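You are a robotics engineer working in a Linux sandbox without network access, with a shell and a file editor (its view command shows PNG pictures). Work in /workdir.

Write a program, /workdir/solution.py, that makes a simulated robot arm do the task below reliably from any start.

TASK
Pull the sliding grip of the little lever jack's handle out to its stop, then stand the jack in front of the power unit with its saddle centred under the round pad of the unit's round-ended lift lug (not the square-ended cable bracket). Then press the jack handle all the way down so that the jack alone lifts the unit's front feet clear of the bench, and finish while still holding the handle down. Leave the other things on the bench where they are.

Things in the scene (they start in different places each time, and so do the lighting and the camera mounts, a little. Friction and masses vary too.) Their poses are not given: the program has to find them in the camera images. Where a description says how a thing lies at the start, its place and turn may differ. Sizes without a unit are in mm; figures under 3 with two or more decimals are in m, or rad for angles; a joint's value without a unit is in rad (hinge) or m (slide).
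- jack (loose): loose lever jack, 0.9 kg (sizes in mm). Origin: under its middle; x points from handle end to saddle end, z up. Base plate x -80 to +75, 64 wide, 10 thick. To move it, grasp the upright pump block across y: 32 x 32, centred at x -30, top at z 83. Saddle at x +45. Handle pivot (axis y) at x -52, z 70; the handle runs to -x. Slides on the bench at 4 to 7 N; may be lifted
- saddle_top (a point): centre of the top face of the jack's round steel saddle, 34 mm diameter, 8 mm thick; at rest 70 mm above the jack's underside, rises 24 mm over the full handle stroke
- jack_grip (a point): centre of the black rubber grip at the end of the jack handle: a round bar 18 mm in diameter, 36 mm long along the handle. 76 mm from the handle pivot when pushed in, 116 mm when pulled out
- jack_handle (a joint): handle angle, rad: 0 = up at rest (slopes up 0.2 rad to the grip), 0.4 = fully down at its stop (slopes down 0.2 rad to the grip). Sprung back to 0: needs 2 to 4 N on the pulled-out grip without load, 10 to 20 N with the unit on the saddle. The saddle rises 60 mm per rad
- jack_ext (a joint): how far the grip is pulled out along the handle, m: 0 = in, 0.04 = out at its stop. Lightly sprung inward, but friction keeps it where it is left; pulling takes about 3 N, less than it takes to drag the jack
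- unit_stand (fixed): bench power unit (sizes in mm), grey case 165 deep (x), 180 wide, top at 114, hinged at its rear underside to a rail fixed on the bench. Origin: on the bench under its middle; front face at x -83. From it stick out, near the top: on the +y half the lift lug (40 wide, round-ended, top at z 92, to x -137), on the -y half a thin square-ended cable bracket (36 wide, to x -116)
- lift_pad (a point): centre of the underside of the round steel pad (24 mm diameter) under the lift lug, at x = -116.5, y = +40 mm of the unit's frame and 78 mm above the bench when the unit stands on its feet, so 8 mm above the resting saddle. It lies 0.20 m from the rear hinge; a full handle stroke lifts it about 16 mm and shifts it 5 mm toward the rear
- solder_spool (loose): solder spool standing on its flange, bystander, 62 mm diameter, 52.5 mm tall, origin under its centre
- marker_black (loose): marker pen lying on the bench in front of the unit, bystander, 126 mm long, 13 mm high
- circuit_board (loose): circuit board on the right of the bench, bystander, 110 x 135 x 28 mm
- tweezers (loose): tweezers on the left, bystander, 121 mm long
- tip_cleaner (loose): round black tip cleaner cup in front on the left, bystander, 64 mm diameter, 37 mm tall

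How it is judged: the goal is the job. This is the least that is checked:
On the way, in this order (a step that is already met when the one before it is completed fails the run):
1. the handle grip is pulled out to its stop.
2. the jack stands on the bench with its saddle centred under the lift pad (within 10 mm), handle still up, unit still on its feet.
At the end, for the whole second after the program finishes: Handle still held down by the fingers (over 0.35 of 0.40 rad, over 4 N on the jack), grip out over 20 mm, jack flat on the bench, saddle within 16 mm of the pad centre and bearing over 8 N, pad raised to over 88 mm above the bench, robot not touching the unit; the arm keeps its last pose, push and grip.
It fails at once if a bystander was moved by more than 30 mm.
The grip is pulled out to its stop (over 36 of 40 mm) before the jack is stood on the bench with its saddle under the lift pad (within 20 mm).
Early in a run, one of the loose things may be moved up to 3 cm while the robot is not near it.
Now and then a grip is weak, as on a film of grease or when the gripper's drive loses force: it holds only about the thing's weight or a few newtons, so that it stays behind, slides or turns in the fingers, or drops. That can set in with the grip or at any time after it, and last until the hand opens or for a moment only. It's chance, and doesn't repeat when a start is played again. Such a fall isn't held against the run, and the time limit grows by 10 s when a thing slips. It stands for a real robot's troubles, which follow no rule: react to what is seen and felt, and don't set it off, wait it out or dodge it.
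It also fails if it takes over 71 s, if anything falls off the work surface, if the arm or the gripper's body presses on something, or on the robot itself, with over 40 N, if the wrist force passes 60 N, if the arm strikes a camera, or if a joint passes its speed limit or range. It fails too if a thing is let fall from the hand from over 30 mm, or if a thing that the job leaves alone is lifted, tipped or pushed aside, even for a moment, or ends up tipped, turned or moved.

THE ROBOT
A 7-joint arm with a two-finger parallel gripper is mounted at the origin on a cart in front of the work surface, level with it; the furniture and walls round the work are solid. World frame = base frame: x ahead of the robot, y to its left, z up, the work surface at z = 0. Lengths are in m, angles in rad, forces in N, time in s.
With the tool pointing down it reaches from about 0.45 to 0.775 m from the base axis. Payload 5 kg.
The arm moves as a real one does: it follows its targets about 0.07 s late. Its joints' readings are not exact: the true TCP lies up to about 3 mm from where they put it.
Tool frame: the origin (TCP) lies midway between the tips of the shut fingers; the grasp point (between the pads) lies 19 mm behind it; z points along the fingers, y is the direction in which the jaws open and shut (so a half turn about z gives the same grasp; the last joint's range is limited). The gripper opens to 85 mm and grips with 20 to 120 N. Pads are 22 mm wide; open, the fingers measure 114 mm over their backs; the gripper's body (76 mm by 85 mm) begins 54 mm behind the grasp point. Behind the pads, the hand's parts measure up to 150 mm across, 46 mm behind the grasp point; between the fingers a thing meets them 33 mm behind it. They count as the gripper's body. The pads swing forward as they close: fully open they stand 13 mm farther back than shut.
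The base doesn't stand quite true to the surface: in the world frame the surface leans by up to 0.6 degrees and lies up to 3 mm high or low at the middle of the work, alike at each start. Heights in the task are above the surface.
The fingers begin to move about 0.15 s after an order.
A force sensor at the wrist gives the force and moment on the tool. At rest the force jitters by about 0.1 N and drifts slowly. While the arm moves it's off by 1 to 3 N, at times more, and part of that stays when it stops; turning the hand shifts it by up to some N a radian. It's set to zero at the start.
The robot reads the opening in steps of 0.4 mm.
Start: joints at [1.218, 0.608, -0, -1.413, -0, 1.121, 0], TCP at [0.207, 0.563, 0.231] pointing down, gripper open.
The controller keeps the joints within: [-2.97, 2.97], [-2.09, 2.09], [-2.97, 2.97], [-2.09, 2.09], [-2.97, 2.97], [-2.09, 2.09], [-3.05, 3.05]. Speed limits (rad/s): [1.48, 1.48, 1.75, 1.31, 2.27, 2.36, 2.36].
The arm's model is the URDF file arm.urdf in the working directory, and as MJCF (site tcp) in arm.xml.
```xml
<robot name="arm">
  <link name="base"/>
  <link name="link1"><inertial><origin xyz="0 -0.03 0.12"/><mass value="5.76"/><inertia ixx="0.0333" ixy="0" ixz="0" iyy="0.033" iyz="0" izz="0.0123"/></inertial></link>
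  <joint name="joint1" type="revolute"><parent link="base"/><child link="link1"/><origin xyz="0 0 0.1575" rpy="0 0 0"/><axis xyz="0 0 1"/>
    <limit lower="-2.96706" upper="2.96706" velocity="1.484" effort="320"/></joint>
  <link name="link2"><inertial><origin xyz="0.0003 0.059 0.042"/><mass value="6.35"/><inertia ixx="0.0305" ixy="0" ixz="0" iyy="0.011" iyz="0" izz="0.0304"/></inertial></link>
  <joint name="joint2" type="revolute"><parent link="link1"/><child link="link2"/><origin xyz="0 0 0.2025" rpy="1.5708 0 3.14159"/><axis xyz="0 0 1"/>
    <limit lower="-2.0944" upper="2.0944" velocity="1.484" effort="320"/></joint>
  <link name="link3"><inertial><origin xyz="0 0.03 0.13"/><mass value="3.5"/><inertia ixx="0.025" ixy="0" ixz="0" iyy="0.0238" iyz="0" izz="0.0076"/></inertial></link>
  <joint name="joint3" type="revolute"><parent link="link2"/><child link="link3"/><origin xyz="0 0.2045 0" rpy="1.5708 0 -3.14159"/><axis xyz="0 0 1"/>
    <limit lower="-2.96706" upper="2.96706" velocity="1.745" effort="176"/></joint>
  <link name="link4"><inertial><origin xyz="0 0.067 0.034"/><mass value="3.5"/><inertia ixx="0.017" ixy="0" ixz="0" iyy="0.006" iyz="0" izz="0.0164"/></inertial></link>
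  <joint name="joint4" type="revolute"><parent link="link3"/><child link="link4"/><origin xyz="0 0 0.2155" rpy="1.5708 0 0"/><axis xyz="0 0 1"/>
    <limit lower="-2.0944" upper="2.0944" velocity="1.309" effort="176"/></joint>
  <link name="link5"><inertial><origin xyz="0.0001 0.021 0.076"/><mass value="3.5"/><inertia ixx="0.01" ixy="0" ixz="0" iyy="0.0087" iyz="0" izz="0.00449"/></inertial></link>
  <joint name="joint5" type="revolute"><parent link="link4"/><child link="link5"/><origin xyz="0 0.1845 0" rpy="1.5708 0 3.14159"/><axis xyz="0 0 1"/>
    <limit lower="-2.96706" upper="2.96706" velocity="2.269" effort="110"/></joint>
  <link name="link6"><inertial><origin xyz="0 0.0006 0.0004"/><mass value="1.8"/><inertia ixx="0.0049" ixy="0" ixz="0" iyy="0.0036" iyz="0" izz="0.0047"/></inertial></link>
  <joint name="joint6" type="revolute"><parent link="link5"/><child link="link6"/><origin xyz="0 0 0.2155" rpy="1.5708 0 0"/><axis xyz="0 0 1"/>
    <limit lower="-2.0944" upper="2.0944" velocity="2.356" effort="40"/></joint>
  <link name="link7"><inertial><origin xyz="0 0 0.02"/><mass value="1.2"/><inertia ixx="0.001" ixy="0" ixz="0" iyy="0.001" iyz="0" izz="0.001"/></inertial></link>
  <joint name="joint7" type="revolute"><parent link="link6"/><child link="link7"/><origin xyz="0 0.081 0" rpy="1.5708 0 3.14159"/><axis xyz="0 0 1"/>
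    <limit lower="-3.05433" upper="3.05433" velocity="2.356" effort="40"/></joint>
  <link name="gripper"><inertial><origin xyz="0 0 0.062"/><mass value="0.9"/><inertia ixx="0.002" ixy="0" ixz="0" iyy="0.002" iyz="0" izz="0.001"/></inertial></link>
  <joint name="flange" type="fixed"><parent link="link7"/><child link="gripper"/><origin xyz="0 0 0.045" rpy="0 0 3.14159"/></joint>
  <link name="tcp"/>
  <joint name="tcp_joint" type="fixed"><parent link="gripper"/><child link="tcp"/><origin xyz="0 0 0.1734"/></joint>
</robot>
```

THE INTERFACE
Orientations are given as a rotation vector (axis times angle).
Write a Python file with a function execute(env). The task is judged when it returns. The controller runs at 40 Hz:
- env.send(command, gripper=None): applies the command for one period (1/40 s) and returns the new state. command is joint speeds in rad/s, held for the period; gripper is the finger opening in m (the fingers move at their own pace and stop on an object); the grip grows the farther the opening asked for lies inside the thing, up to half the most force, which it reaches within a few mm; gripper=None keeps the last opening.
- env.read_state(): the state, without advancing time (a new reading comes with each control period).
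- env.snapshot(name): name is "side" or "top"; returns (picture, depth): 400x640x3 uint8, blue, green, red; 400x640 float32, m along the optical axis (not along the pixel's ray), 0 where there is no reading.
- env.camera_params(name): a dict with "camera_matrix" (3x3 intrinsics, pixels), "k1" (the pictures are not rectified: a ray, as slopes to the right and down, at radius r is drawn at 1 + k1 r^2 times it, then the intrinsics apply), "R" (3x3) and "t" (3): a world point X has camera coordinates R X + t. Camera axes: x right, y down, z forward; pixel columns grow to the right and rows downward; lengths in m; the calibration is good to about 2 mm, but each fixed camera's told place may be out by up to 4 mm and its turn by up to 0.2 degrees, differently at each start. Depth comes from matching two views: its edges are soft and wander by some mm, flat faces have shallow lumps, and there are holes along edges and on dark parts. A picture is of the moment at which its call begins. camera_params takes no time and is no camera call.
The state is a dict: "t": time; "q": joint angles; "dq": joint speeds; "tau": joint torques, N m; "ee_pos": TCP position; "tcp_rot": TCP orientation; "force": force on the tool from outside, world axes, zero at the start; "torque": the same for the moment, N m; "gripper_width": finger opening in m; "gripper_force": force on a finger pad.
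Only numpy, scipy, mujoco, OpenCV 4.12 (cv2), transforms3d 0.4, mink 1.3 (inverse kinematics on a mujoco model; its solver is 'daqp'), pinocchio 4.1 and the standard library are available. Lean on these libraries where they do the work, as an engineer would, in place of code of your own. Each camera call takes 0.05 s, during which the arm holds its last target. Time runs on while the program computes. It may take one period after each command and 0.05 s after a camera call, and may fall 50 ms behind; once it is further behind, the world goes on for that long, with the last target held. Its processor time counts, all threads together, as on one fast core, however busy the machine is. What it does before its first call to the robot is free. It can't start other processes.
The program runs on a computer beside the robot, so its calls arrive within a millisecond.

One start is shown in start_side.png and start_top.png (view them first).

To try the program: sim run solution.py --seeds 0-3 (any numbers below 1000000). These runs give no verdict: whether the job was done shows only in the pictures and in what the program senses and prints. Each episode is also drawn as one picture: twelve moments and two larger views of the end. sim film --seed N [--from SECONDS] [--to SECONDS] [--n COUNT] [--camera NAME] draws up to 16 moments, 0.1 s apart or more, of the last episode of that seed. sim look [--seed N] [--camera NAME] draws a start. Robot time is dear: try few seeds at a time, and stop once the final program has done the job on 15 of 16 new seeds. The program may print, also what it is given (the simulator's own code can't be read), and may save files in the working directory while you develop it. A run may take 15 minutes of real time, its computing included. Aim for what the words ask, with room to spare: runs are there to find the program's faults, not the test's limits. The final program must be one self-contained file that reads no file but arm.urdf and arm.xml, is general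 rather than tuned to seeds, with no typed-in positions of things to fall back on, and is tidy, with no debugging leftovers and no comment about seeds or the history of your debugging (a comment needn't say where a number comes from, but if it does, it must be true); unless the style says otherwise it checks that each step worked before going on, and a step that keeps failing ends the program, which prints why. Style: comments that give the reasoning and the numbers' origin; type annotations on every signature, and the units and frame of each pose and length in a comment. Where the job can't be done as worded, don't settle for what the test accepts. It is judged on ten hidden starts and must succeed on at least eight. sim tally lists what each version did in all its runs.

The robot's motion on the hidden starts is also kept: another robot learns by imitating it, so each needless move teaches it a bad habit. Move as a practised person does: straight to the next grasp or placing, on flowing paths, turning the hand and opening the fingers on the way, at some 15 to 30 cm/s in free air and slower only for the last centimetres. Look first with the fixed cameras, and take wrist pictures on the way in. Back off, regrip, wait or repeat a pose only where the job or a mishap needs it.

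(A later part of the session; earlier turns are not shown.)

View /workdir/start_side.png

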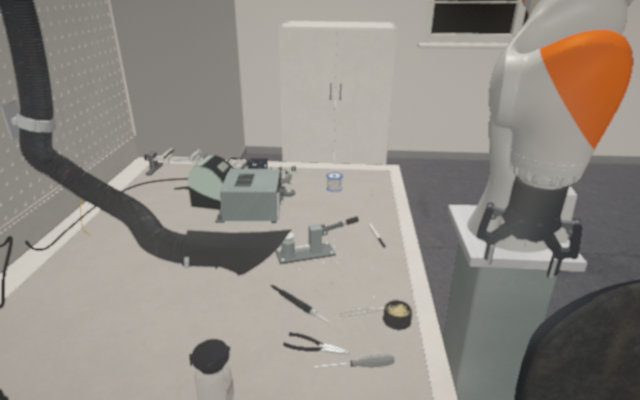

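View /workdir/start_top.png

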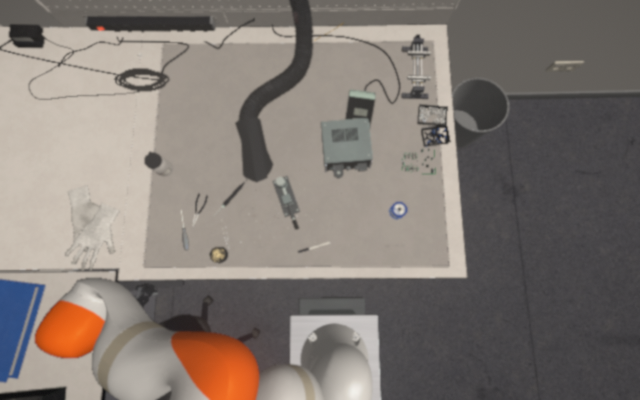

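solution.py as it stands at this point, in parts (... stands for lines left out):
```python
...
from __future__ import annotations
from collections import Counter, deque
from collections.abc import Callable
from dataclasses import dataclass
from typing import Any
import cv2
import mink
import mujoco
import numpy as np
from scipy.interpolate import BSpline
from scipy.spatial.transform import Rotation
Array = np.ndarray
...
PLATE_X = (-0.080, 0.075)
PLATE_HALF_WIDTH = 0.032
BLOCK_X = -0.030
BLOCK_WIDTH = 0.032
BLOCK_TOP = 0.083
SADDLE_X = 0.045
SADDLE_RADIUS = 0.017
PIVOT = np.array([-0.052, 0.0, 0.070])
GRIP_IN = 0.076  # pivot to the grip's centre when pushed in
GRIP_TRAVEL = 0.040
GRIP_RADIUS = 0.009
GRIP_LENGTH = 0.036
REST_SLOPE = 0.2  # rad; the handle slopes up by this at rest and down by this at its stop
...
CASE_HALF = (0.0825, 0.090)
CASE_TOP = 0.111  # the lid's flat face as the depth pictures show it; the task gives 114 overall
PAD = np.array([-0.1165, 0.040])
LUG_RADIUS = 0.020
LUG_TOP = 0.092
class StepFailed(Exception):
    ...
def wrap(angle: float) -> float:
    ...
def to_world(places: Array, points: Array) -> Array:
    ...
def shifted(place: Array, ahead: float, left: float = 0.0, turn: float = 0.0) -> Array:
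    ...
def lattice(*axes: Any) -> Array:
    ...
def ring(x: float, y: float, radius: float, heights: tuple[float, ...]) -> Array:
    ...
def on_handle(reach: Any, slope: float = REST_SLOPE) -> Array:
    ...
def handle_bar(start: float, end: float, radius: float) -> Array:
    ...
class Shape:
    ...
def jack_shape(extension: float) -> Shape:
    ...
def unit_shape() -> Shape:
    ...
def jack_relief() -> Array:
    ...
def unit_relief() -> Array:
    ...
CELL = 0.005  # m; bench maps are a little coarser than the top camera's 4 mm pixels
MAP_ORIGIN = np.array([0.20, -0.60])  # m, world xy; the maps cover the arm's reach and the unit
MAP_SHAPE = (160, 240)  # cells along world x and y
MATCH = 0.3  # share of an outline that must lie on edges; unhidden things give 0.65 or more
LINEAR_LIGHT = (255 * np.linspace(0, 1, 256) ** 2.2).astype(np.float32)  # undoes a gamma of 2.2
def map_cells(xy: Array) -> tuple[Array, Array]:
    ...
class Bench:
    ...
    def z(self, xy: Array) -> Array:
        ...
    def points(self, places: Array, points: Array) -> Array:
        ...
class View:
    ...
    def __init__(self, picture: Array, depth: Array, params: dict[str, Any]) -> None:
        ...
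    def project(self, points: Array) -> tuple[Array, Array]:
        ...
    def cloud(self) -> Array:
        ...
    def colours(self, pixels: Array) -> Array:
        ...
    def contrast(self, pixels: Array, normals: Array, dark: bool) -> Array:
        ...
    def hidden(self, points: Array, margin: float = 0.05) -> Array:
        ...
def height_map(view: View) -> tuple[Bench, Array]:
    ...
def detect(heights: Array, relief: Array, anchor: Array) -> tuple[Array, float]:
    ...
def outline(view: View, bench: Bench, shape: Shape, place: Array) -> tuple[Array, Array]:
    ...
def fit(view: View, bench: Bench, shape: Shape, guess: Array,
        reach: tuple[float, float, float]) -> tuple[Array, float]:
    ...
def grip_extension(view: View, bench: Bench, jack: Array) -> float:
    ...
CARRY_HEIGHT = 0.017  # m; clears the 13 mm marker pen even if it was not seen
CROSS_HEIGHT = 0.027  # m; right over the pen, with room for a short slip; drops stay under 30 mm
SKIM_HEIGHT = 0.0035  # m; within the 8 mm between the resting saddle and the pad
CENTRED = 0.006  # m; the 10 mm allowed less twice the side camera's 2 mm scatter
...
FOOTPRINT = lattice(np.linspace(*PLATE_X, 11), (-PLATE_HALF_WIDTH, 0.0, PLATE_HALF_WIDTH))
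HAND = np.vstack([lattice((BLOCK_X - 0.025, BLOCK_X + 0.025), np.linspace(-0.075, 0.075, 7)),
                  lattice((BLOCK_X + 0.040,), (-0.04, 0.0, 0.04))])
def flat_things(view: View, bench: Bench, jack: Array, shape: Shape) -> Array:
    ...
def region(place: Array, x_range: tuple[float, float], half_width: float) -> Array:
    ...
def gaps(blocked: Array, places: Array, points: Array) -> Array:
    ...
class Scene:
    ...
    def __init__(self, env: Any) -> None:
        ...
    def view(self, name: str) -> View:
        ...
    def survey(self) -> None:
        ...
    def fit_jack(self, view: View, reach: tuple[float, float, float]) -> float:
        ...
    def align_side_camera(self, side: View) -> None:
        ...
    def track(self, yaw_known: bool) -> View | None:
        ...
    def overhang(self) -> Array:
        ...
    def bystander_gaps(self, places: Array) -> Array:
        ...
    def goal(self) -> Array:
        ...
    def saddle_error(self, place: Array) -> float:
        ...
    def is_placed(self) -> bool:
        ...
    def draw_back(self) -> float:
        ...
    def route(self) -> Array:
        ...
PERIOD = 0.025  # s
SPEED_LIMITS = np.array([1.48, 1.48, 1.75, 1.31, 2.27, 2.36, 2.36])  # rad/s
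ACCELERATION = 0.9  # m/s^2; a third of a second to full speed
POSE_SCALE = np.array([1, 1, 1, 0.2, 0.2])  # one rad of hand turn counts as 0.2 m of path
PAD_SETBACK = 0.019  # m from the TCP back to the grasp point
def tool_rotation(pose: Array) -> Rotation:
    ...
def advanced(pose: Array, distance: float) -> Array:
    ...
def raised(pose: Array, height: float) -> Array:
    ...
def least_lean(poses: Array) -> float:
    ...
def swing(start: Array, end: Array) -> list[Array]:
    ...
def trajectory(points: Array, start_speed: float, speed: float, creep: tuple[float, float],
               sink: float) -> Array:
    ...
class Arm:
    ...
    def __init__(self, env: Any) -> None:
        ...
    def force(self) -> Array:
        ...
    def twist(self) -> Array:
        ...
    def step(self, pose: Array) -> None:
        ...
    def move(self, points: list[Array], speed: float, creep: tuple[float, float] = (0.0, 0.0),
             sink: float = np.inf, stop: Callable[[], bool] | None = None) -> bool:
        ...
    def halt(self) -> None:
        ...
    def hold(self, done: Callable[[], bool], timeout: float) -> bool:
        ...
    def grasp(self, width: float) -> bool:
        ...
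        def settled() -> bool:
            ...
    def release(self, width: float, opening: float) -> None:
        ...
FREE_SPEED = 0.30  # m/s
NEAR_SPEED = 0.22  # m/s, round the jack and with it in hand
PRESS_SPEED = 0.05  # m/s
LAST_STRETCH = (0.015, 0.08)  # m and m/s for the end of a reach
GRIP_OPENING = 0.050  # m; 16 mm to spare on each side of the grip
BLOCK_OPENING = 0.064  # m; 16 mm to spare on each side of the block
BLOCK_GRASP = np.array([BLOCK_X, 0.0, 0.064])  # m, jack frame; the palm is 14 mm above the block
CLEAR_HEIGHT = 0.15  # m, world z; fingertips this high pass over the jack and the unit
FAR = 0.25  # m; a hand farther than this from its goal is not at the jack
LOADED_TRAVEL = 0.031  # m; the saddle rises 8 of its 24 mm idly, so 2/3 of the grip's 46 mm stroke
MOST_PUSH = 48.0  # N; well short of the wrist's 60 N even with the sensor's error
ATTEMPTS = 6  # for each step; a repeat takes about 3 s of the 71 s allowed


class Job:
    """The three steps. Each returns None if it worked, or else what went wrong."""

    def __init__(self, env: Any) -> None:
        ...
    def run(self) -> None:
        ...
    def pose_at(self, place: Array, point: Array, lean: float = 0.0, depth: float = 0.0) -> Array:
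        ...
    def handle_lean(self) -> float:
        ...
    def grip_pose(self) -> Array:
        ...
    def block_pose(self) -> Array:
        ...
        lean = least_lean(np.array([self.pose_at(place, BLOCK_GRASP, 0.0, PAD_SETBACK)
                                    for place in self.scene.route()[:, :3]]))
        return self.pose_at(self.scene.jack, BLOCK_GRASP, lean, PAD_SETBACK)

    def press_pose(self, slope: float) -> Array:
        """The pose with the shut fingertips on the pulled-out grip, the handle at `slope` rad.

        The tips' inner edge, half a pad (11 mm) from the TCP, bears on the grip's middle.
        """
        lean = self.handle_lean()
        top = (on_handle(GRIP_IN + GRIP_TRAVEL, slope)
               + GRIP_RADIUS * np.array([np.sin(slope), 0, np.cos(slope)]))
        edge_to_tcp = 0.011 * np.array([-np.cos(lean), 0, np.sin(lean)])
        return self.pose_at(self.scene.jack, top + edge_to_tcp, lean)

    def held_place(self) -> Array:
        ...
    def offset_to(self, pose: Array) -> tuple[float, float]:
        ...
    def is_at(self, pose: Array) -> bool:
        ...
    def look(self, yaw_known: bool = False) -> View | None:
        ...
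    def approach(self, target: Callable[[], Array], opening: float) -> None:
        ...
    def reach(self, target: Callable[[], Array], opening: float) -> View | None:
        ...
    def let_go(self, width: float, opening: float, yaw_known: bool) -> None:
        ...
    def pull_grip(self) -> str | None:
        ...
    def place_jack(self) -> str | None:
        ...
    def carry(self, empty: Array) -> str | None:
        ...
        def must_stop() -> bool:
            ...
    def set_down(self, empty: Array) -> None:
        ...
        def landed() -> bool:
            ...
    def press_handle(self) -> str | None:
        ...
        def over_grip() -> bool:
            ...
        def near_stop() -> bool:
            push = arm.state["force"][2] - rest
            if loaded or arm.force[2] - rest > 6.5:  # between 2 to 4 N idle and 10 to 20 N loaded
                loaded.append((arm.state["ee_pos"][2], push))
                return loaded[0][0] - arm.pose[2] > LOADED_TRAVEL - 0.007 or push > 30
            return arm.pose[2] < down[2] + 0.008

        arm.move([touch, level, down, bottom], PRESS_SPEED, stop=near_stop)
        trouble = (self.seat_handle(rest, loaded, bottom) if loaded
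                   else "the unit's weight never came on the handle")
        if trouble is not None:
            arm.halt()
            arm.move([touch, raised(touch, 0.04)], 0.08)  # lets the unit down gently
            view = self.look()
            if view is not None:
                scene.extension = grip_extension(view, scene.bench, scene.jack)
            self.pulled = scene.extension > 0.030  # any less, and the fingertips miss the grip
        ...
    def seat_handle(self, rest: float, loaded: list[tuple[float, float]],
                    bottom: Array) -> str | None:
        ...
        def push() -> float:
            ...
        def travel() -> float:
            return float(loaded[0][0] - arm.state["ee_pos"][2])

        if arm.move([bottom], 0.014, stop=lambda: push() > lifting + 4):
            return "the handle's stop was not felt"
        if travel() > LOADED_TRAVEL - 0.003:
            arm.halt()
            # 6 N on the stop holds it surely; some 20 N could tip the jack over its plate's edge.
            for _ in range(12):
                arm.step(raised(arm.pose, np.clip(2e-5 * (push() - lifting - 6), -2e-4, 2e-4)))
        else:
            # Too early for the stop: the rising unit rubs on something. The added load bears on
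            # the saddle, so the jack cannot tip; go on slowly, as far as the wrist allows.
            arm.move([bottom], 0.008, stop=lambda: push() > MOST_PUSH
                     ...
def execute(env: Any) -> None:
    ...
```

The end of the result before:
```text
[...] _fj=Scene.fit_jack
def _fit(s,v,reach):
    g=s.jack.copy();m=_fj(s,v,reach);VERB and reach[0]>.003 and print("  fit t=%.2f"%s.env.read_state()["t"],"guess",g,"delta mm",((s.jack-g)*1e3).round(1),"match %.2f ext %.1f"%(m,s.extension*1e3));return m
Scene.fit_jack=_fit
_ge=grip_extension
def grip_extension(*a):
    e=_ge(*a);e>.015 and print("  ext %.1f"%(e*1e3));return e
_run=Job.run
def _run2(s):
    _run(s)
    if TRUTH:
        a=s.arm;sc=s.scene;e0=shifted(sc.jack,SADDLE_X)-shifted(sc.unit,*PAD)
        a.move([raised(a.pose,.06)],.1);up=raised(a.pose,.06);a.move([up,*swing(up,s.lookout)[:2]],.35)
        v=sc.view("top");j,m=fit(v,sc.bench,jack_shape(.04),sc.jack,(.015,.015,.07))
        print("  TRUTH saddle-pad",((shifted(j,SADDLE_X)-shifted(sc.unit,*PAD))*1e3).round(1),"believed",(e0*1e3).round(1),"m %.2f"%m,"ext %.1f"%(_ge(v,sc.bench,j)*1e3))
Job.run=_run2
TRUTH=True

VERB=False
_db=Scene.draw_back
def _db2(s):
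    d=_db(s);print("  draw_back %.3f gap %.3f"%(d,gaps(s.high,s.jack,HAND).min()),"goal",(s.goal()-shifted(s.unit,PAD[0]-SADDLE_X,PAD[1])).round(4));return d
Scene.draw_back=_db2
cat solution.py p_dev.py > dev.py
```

```bash
cd /workdir && sed -n 846,866p solution.py; cat lg.py; ls -t data | head -5; sim tally | tail -30
```

```text
        ahead, left = self.offset_to(pose)
        height, yaw, lean = np.abs(pose - self.arm.pose)[2:]
        return max(abs(ahead), height) < 0.006 and abs(left) < 0.010 and max(yaw, lean) < 0.08

    # Looking and reaching

    def look(self, yaw_known: bool = False) -> View | None:
        """With the fingers open, find the jack; returns the side picture if that showed it.

        If it did not, the arm withdraws so that the top camera can search the whole bench.
        """
        view = self.scene.track(yaw_known)
        if view is None:
            print(f"{self.arm.state['t']:.1f} s: lost sight of the jack; withdrawing to look")
            above = raised(self.arm.pose, max(0.0, CLEAR_HEIGHT + 0.03 - self.arm.pose[2]))
            self.arm.move([above, above, *swing(above, self.lookout)], FREE_SPEED)
            self.scene.survey()
        return view

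    def approach(self, target: Callable[[], Array], opening: float) -> None:
        """Move the fingers, opening to `opening` m, to a pose on the jack.
import sys,pickle,numpy as np
from scipy.spatial.transform import Rotation as R
np.set_printoptions(precision=2,suppress=True,linewidth=220,floatmode="fixed")
o=pickle.load(open(sys.argv[1],"rb"));a,b,k=float(sys.argv[2]),float(sys.argv[3]),int(sys.argv[4])
for s in [s for s in o["log"] if a<=s["t"]<=b][::k]:
    print("%.2f"%s["t"],s["ee_pos"]*1e3,"F",s["force"],"M",s["torque"],"w %.1f g %.0f gf %.1f"%(s["gripper_width"]*1e3,s["g"]*1e3,s["gripper_force"]))
r_653216723.pkl
r_611031515.pkl
r_271924100.pkl
r_232696789.pkl
r_204002828.pkl
versions 1-1: 10 runs
version 2, dev.py: 2 runs, on seeds 0-1; peak wrist force 63 N, highest fall 0 mm, largest shift of a thing to be left alone 0 mm
version 3, dev.py: 1 runs, on seeds 1; peak wrist force 26 N, highest fall 0 mm, largest shift of a thing to be left alone 0 mm
version 4, dev.py: 4 runs, on seeds 0-3; peak wrist force 25 N, highest fall 0 mm, largest shift of a thing to be left alone 0 mm
version 5, dev.py: 6 runs, on seeds 4-9; peak wrist force 62 N, highest fall 1 mm, largest shift of a thing to be left alone 1 mm
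version 6, dev2.py: 2 runs, on seeds 4,7; peak wrist force 21 N, highest fall 0 mm, largest shift of a thing to be left alone 0 mm
version 7, dev3.py: 1 runs, on seeds 4; peak wrist force 36 N, highest fall 0 mm, largest shift of a thing to be left alone 0 mm
version 8, dev.py: 6 runs, on seeds 4-6,10-12; peak wrist force 48 N, highest fall 1 mm, largest shift of a thing to be left alone 6 mm
version 9, dev.py: 3 runs, on seeds 12,111,113; peak wrist force 24 N, highest fall 0 mm, largest shift of a thing to be left alone 0 mm
version 10, dev4.py: 2 runs, on seeds 125,130; peak wrist force 11 N, highest fall 0 mm, largest shift of a thing to be left alone 0 mm
version 11, dev4.py: 1 runs, on seeds 125; peak wrist force 42 N, highest fall 0 mm, largest shift of a thing to be left alone 0 mm
version 12, solution.py as it stands: 8 runs, on seeds 200-207; peak wrist force 49 N, highest fall 0 mm, largest shift of a thing to be left alone 0 mm
version 13, dev.py: 2 runs, on seeds 200,203; peak wrist force 49 N, highest fall 0 mm, largest shift of a thing to be left alone 0 mm
```

```bash
cd /workdir && python3 - <<'E'
import pickle,numpy as np
np.set_printoptions(precision=2,suppress=True,linewidth=220)
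for f in ["r_653216723","r_611031515"]:
    o=pickle.load(open("data/%s.pkl"%f,"rb"));L=o["log"]
    print(f,len(L),L[-1]["t"])
    for s in L[-130::4]: print("%.2f"%s["t"],s["ee_pos"]*1e3,s["force"],s["torque"])
E
```

```text
r_653216723 420 11.3167
8.04 [590.13  39.74  45.97] [ 0.07  2.11 -9.47] [-0.02  0.2   0.01]
8.14 [590.02  39.75  45.17] [-6.85 -0.94  8.28] [-0.24  1.22  0.08]
8.24 [590.08  39.74  45.26] [-5.8   0.73  2.24] [-0.07  1.04  0.09]
8.34 [590.32  39.72  45.25] [-0.07  1.83 -0.14] [-0.08 -0.02  0.  ]
8.49 [590.4   39.76  46.54] [-0.2   2.42 -1.64] [-0.06 -0.02  0.02]
8.59 [589.88  39.9   54.78] [ 1.19  2.55 -1.84] [-0.06 -0.03  0.02]
8.69 [587.31  40.14  71.78] [ 1.56  1.84 -0.06] [-0.07 -0.05  0.01]
8.79 [579.97  41.02  92.13] [0.96 1.36 0.11] [-0.08 -0.09  0.02]
8.89 [566.64  42.65 108.9 ] [-1.17  2.03  0.71] [-0.07 -0.08  0.01]
8.99 [548.66  44.81 120.05] [0.47 2.96 0.17] [-0.07 -0.09  0.02]
9.09 [528.47  47.14 126.06] [-0.74  2.51  1.55] [-0.07 -0.1   0.02]
9.19 [507.51  49.67 128.63] [-0.88  0.11 -1.31] [-0.08 -0.14  0.02]
9.29 [486.47  52.15 130.23] [-1.22  1.75 -1.48] [-0.07 -0.17  0.03]
9.39 [465.88  54.63 130.84] [-2.46  2.74  0.61] [-0.08 -0.13  0.03]
9.49 [451.15  56.35 129.36] [-1.99  3.38  1.91] [-0.07 -0.12  0.02]
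9.59 [446.57  56.96 123.46] [-0.68  2.46  1.4 ] [-0.08 -0.2   0.03]
9.69 [446.27  56.95 113.71] [-0.76  1.85 -0.73] [-0.08 -0.26  0.03]
9.79 [446.26  56.92 108.  ] [ 0.67  2.15 -0.49] [-0.07 -0.24  0.03]
9.89 [445.86  56.94 103.05] [-0.23  2.28 -0.02] [-0.09 -0.23  0.04]
9.99 [445.03  57.08  98.19] [-1.42  1.65  2.37] [-0.04  0.12  0.04]
10.09 [444.14  57.17  93.25] [-2.03  1.61  2.04] [-0.03  0.13  0.02]
10.19 [443.37  57.27  88.3 ] [-1.85  2.57  2.43] [-0.02  0.16  0.03]
10.29 [442.88  57.37  83.42] [-1.75  1.64 15.15] [-0.01  0.47  0.04]
10.39 [442.71  57.41  78.62] [-1.92  1.25 16.16] [-0.    0.63  0.03]
10.49 [442.55  57.45  73.64] [-2.14  2.2  16.76] [0.01 0.8  0.03]
10.59 [442.57  57.4   68.66] [-3.19  1.9  18.33] [0.04 1.03 0.03]
10.69 [442.62  57.42  63.77] [-4.11  2.53 27.68] [0.06 1.59 0.04]
10.79 [442.76  57.43  59.56] [-3.8   1.75 38.94] [0.07 1.98 0.06]
10.89 [442.82  57.43  58.12] [-4.65  2.36 41.84] [0.08 2.14 0.06]
10.99 [442.9   57.46  57.41] [-5.35  2.07 44.51] [0.08 2.31 0.07]
11.09 [442.97  57.44  56.62] [-5.    1.54 43.29] [0.06 2.14 0.07]
11.19 [442.97  57.46  55.85] [-4.51  1.7  46.25] [0.06 2.28 0.06]
11.29 [442.95  57.46  55.12] [-5.19  1.88 49.53] [0.07 2.55 0.07]
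r_611031515 497 12.9917
9.72 [586.52  76.67  48.29] [ 0.27 -0.17 -8.91] [ 0.01  0.12 -0.01]
9.82 [586.53  76.7   47.84] [-0.47  0.01 -8.85] [0.03 0.21 0.  ]
9.92 [586.54  76.68  47.06] [ 0.15 -0.13 -9.4 ] [ 0.02  0.18 -0.  ]
10.02 [586.49  76.73  46.11] [-0.14  0.04 -9.59] [ 0.03  0.19 -0.01]
10.12 [586.51  76.69  45.25] [-1.04  0.32 -7.71] [ 0.06  0.34 -0.01]
10.22 [586.48  76.83  44.84] [-7.54  0.65 10.01] [-0.33  1.42 -0.09]
10.32 [586.44  76.81  44.84] [-6.65  0.73  5.99] [-0.21  1.21 -0.07]
10.47 [586.86  76.73  44.85] [-0.05 -0.07 -0.17] [-0.01 -0.02 -0.01]
10.57 [586.68  76.75  47.27] [-0.63 -0.02 -2.  ] [ 0.   -0.01 -0.01]
10.67 [585.94  76.85  57.75] [ 0.32  0.65 -1.93] [ 0.02 -0.04 -0.01]
10.77 [582.39  77.35  76.46] [ 1.86 -0.61 -1.35] [ 0.01 -0.07  0.01]
10.87 [573.7   78.6   96.33] [ 0.2  -0.53 -0.41] [-0.01 -0.06 -0.01]
10.97 [559.08  80.71 111.83] [-0.07 -0.66  1.23] [-0.   -0.09 -0.01]
11.07 [540.44  83.4  121.67] [0.08 0.75 0.48] [-0.01 -0.08 -0.01]
11.17 [520.01  86.29 126.58] [-0.97  0.34  2.42] [-0.02 -0.11 -0.01]
11.27 [499.06  89.25 128.77] [-0.82  0.36  0.34] [-0.01 -0.13 -0.01]
11.37 [478.09  92.22 130.19] [-1.51  1.8  -0.03] [-0.03 -0.16 -0.  ]
11.47 [458.39  95.   130.35] [-3.03  0.33  0.52] [-0.03 -0.12 -0.01]
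11.57 [446.15  96.76 128.1 ] [-2.67  0.5   0.01] [ 0.01 -0.09 -0.02]
11.67 [443.84  97.14 120.31] [-1.37 -0.38  0.43] [-0.01 -0.23 -0.03]
11.77 [443.56  97.12 111.57] [-0.43 -0.7  -0.63] [-0.04 -0.23 -0.01]
11.87 [443.56  97.1  106.34] [-0.32  0.31 -0.26] [-0.03 -0.23 -0.01]
11.97 [443.02  97.22 101.42] [-0.35 -0.45  2.15] [-0.02  0.02 -0.01]
12.07 [442.11  97.35  96.52] [-1.15  0.46  1.96] [-0.    0.16 -0.01]
12.17 [441.25  97.45  91.6 ] [-1.48 -0.    2.73] [ 0.02  0.17 -0.01]
12.27 [440.59  97.56  86.67] [-1.75  0.18  2.46] [ 0.    0.2  -0.03]
12.37 [440.24  97.64  81.88] [-0.49 -0.37 17.45] [-0.04  0.6  -0.  ]
12.47 [440.02  97.69  76.98] [-2.33 -0.29 18.03] [-0.03  0.75 -0.  ]
12.57 [439.89  97.69  72.  ] [-3.14  0.07 18.82] [-0.02  0.99 -0.  ]
12.67 [439.96  97.7   67.11] [-4.31 -0.27 29.04] [ 0.04  1.62 -0.01]
12.77 [440.05  97.7   62.9 ] [-5.07 -1.06 41.11] [0.02 2.24 0.02]
12.87 [440.1   97.75  61.35] [-5.76 -0.74 45.18] [0.02 2.54 0.02]
12.97 [440.16  97.73  60.65] [-6.34 -0.84 48.61] [0.02 2.71 0.03]
```

```bash
cd /workdir && ls; cat t7.py; sim film --seed 200 --from 12 --to 13 --n 4 --camera top; sim film --help | head -30
```

```text
arm.urdf
arm.xml
data
dev.py
dev2.py
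dev3.py
dev4.py
lg.py
looks.txt
mk.sh
p_arm.py
p_dev.py
p_head.py
p_job.py
p_scene.py
p_vis.py
pics
probe.py
solution.py
start_side.png
start_top.png
t1.py
t2.py
t3.py
t4.py
t5.py
t6.py
t7.py
v.png
v2.py
v3.py
vis.py
viz.py
vs.png
vt.png
import pickle,glob,numpy as np
exec(open("t6.py").read().split("tiles=[]")[0])
np.set_printoptions(precision=0,suppress=True,linewidth=220)
seen=set();rows=[]
for f in sorted(glob.glob("data/r_*.pkl")):
    o=pickle.load(open(f,"rb"));L=o["log"];key=round(float(o["par"]["top"]["t"][0]),6)
    k=[i for i,s in enumerate(L) if s["gripper_width"]<.001 and s["force"][2]>8]
    if not k or key in seen: continue
    seen.add(key);sc=Scene(E(o));U=sc.unit
    seg=L[k[0]:k[0]+70];z=np.array([s["ee_pos"][2] for s in seg]);n=z.argmin()+1;F=np.array([s["force"][2] for s in seg])[:n];z=np.minimum.accumulate(z[:n])
    rows.append((to_world(U,np.array([[.0825,-.09]]))[0]*1e3,U*1e3,np.interp(np.arange(2,30,2)*1e-3,z[0]-z,F),f))
for r in sorted(rows,key=lambda r:r[0][0]): print(*r)
picture: /workdir/pics/part_5_200.png
usage: sim film [-h] [--seed SEED] [--from START] [--to STOP] [--n N]
                [--camera CAMERA]

options:
  -h, --help       show this help message and exit
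  --seed SEED
  --from START
  --to STOP
  --n N
  --camera CAMERA
```

View /workdir/pics/part_5_200.png

```bash
cd /workdir && python3 t7.py; sim film --seed 200 --from 12.2 --to 13 --n 4 --camera side
```

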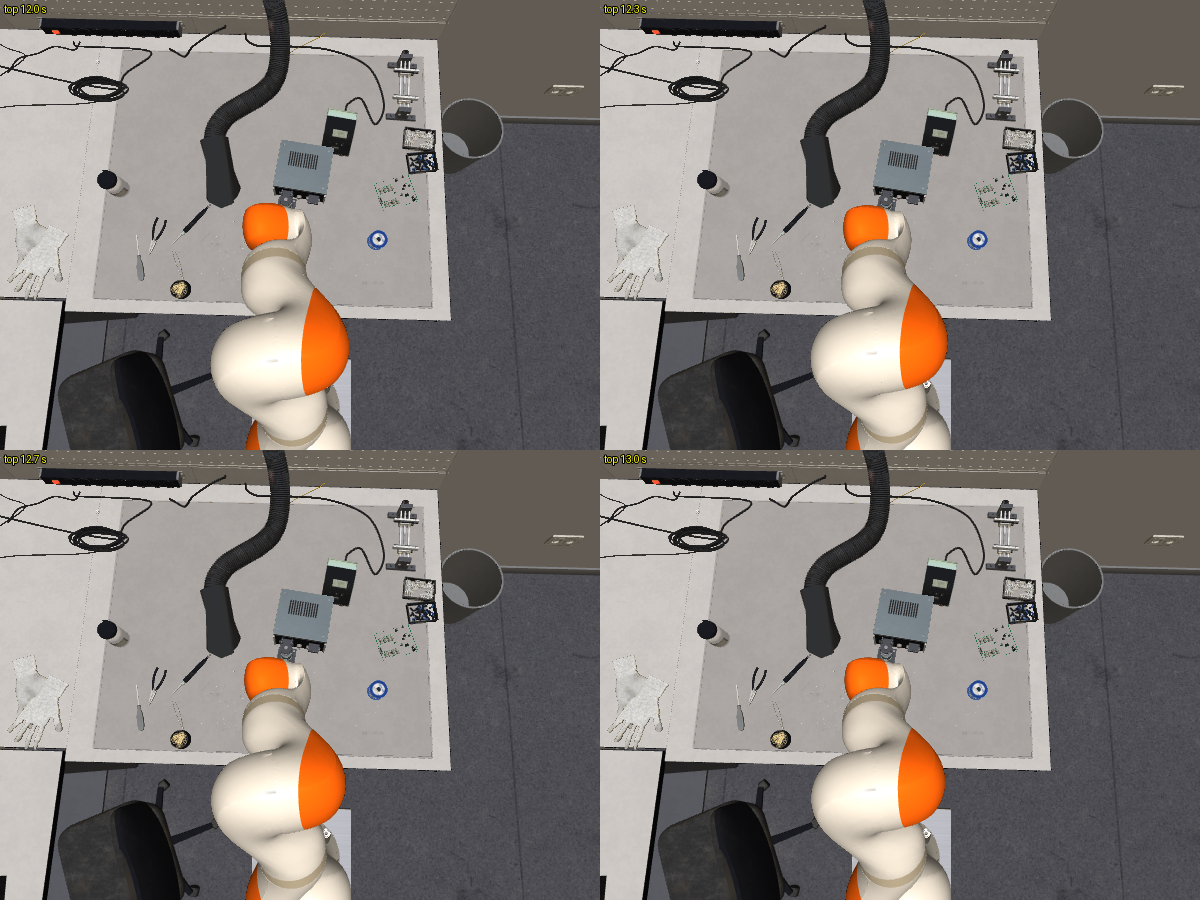

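```text
[ 706. -237.] [ 673. -120. -461.] [15. 16. 16. 16. 16. 16. 15. 15. 16. 16. 16. 16. 15. 16.] data/r_587486186.pkl
[729.   1.] [ 666.  105. -191.] [17. 17. 18. 18. 19. 19. 18. 17. 18. 18. 19. 17. 17. 18.] data/r_165889308.pkl
[745. -49.] [671.  48. -94.] [14. 14. 14. 14. 15. 15. 14. 14. 14. 15. 15. 14. 14. 15.] data/r_141824532.pkl
[ 775. -155.] [697. -61. -56.] [15. 15. 16. 16. 16. 16. 17. 17. 16. 16. 16. 15. 16. 16.] data/r_962215861.pkl
[ 803. -125.] [ 735.  -24. -147.] [18. 18. 18. 19. 19. 19. 19. 20. 20. 20. 19. 19. 18. 19.] data/r_754964879.pkl
[806. -49.] [732.  47. -84.] [16. 15. 15. 15. 15. 15. 16. 16. 15. 16. 15. 14. 15. 15.] data/r_754963900.pkl
[ 809. -112.] [733. -17. -68.] [17. 17. 17. 17. 17. 18. 18. 18. 18. 18. 18. 17. 18. 17.] data/r_118303680.pkl
[814. -57.] [718.  17. 171.] [17. 17. 18. 18. 18. 18. 18. 18. 18. 18. 18. 18. 18. 18.] data/r_328816557.pkl
[819. -46.] [723.  30. 157.] [17. 18. 18. 19. 19. 19. 20. 20. 19. 19. 18. 17. 19. 19.] data/r_68667424.pkl
[833.  37.] [733. 108. 207.] [14. 15. 15. 14. 15. 15. 15. 15. 15. 15. 15. 13. 15. 15.] data/r_541839868.pkl
[ 835. -139.] [ 775.  -33. -225.] [15. 16. 17. 16. 17. 17. 17. 16. 16. 17. 16. 16. 16. 17.] data/r_754966927.pkl
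[841. -91.] [ 772.    9. -141.] [17. 17. 18. 18. 18. 19. 22. 26. 32. 38. 43. 45. 45. 45.] data/r_611031515.pkl
[ 847. -106.] [ 782.   -2. -187.] [16. 16. 16. 16. 16. 16. 18. 21. 25. 30. 36. 34. 34. 34.] data/r_205622961.pkl
[ 849. -115.] [ 778.  -16. -118.] [16. 16. 16. 17. 17. 17. 17. 18. 21. 25. 31. 37. 41. 43.] data/r_653216723.pkl
[ 850. -107.] [ 781.   -6. -138.] [13. 13. 13. 13. 13. 13. 13. 13. 14. 15. 19. 23. 26. 29.] data/r_271924100.pkl
[852. -70.] [ 779.   27. -100.] [16. 16. 15. 16. 17. 17. 17. 17. 17. 17. 17. 16. 16. 17.] data/r_541839821.pkl
[ 855. -138.] [ 788.  -36. -158.] [15. 15. 15. 16. 16. 16. 15. 16. 16. 17. 16. 15. 17. 16.] data/r_587490354.pkl
[ 880. -107.] [788. -27. 120.] [19. 18. 19. 20. 20. 20. 20. 20. 20. 20. 19. 19. 20. 20.] data/r_963856044.pkl
picture: /workdir/pics/part_6_200.png
```

```bash
cd /workdir && python3 - <<'E'
import pickle,numpy as np,cv2
T=[]
for f in "611031515 205622961 653216723 271924100 541839821 587490354 963856044 754966927".split():
    o=pickle.load(open("data/r_%s.pkl"%f,"rb"));p=[x for x in o["pics"] if x[1]=="top"][0][2][0]
    c=cv2.resize(p[80:220,270:410],None,fx=2.8,fy=2.8,interpolation=cv2.INTER_CUBIC);cv2.putText(c,f,(5,20),0,.6,(0,255,255),2);T.append(c)
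cv2.imwrite("v.png",np.vstack([np.hstack(T[:4]),np.hstack(T[4:])]))
E
```

View /workdir/v.png

View /workdir/pics/part_6_200.png

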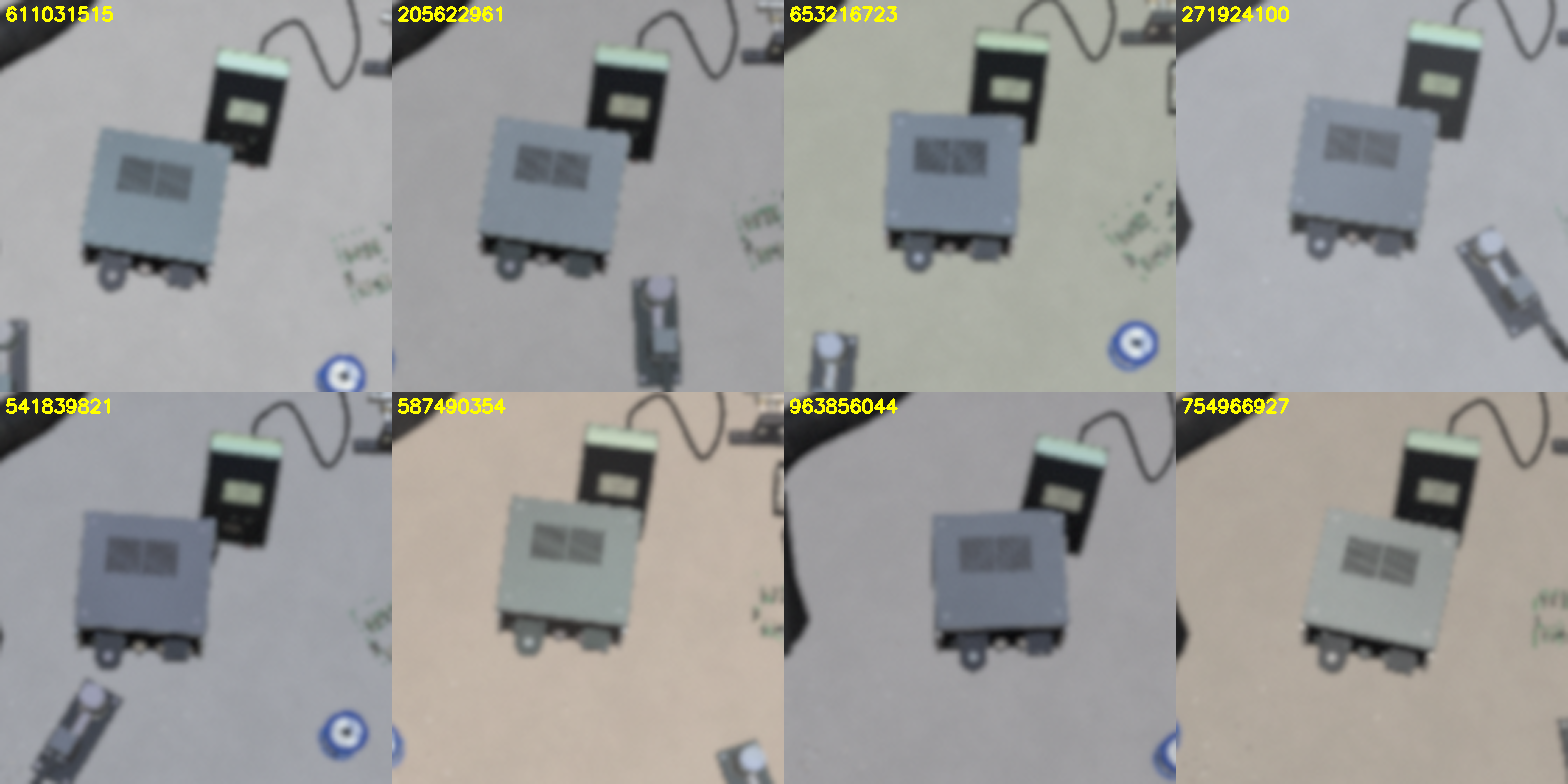

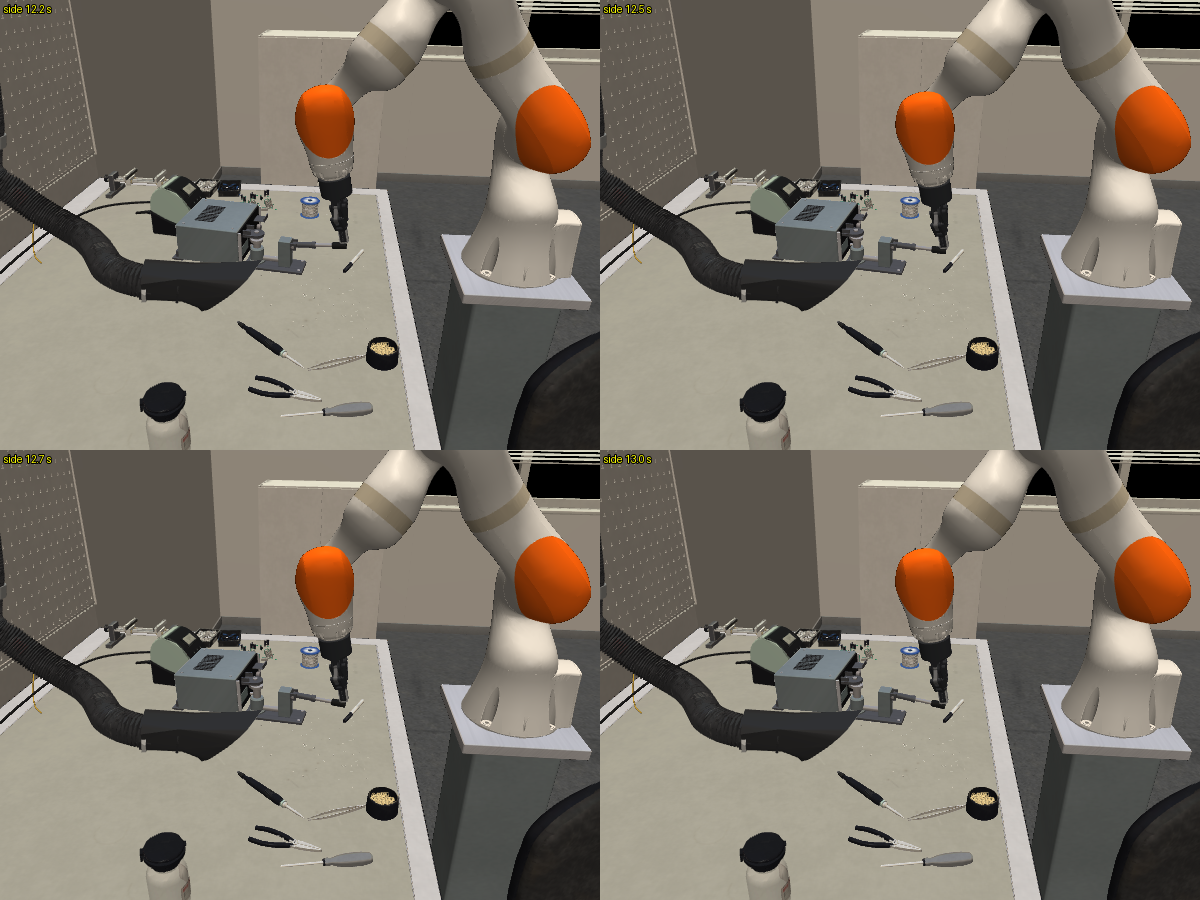

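```bash
cd /workdir && python3 - <<'E'
s=open("solution.py").read()
def r(a,b):
    global s
    assert s.count(a)==1,a
    s=s.replace(a,b)
r('''LOADED_TRAVEL = 0.031  # m; the saddle rises 8 of its 24 mm idly, so 2/3 of the grip's 46 mm stroke
MOST_PUSH = 48.0  # N; well short of the wrist's 60 N even with the sensor's error
''','''PRESS_REACH = 0.122  # m from the pivot; far out for leverage, yet 12 mm short of the grip's end
LOADED_TRAVEL = 0.0325  # m; the saddle rises 8 of its 24 mm idly, so 2/3 of the 48.5 mm stroke
MOST_PUSH = 53.0  # N; the wrist's 60 N less 3 N of sensor error and 4 N for stopping late
''')
r("The tips' inner edge, half a pad (11 mm) from the TCP, bears on the grip's middle.","The tips' inner edge, half a pad (11 mm) from the TCP, is what bears on the grip.")
r('''        top = (on_handle(GRIP_IN + GRIP_TRAVEL, slope)
               + GRIP_RADIUS * np.array([np.sin(slope), 0, np.cos(slope)]))
''','''        upward = np.array([np.sin(slope), 0, np.cos(slope)])
        top = on_handle(PRESS_REACH, slope) + GRIP_RADIUS * upward
''')
r("scene.extension > 0.030  # any less, and the fingertips miss the grip","scene.extension > 0.034  # any less, and the fingertips may miss the grip")
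r("arm.move([bottom], 0.008, stop=lambda: push() > MOST_PUSH","arm.move([bottom], 0.006, stop=lambda: push() > MOST_PUSH")
open("solution.py","w").write(s)
E
sim run solution.py --seeds 4,200,203 2>&1 | tail -30; sim tally | tail -1
```

```text
seed 4: ran (14.12 s)
  peaks (forces smoothed over 0.04 s; joint_speed as a share of its limit): {'wrist_N': 53.08, 'joint_speed': 0.49}
  printed:
    Done at 12.8 s: saddle 3.0 mm off centre; 15 N lifted the unit over 32 mm of grip travel; holding with 52 N.
seed 200: ran (15.02 s, 0.12 s of it while the program computed)
  peaks (forces smoothed over 0.04 s; joint_speed as a share of its limit): {'wrist_N': 54.19, 'joint_speed': 0.39}
  printed:
    Stopped: something blocks the unit: 53 N leave the handle 4 mm short of its stop
seed 203: ran (12.76 s, 0.08 s of it while the program computed)
  peaks (forces smoothed over 0.04 s; joint_speed as a share of its limit): {'wrist_N': 53.11, 'joint_speed': 0.45}
  printed:
    Done at 11.5 s: saddle 2.1 mm off centre; 16 N lifted the unit over 31 mm of grip travel; holding with 53 N.
seed 4 drawn, picture: /workdir/pics/film_51_4.png
seed 200 drawn, picture: /workdir/pics/film_51_200.png
seed 203 drawn, picture: /workdir/pics/film_51_203.png
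3 run
version 14, solution.py as it stands: 3 runs, on seeds 4,200,203; peak wrist force 54 N, highest fall 0 mm, largest shift of a thing to be left alone 0 mm
```

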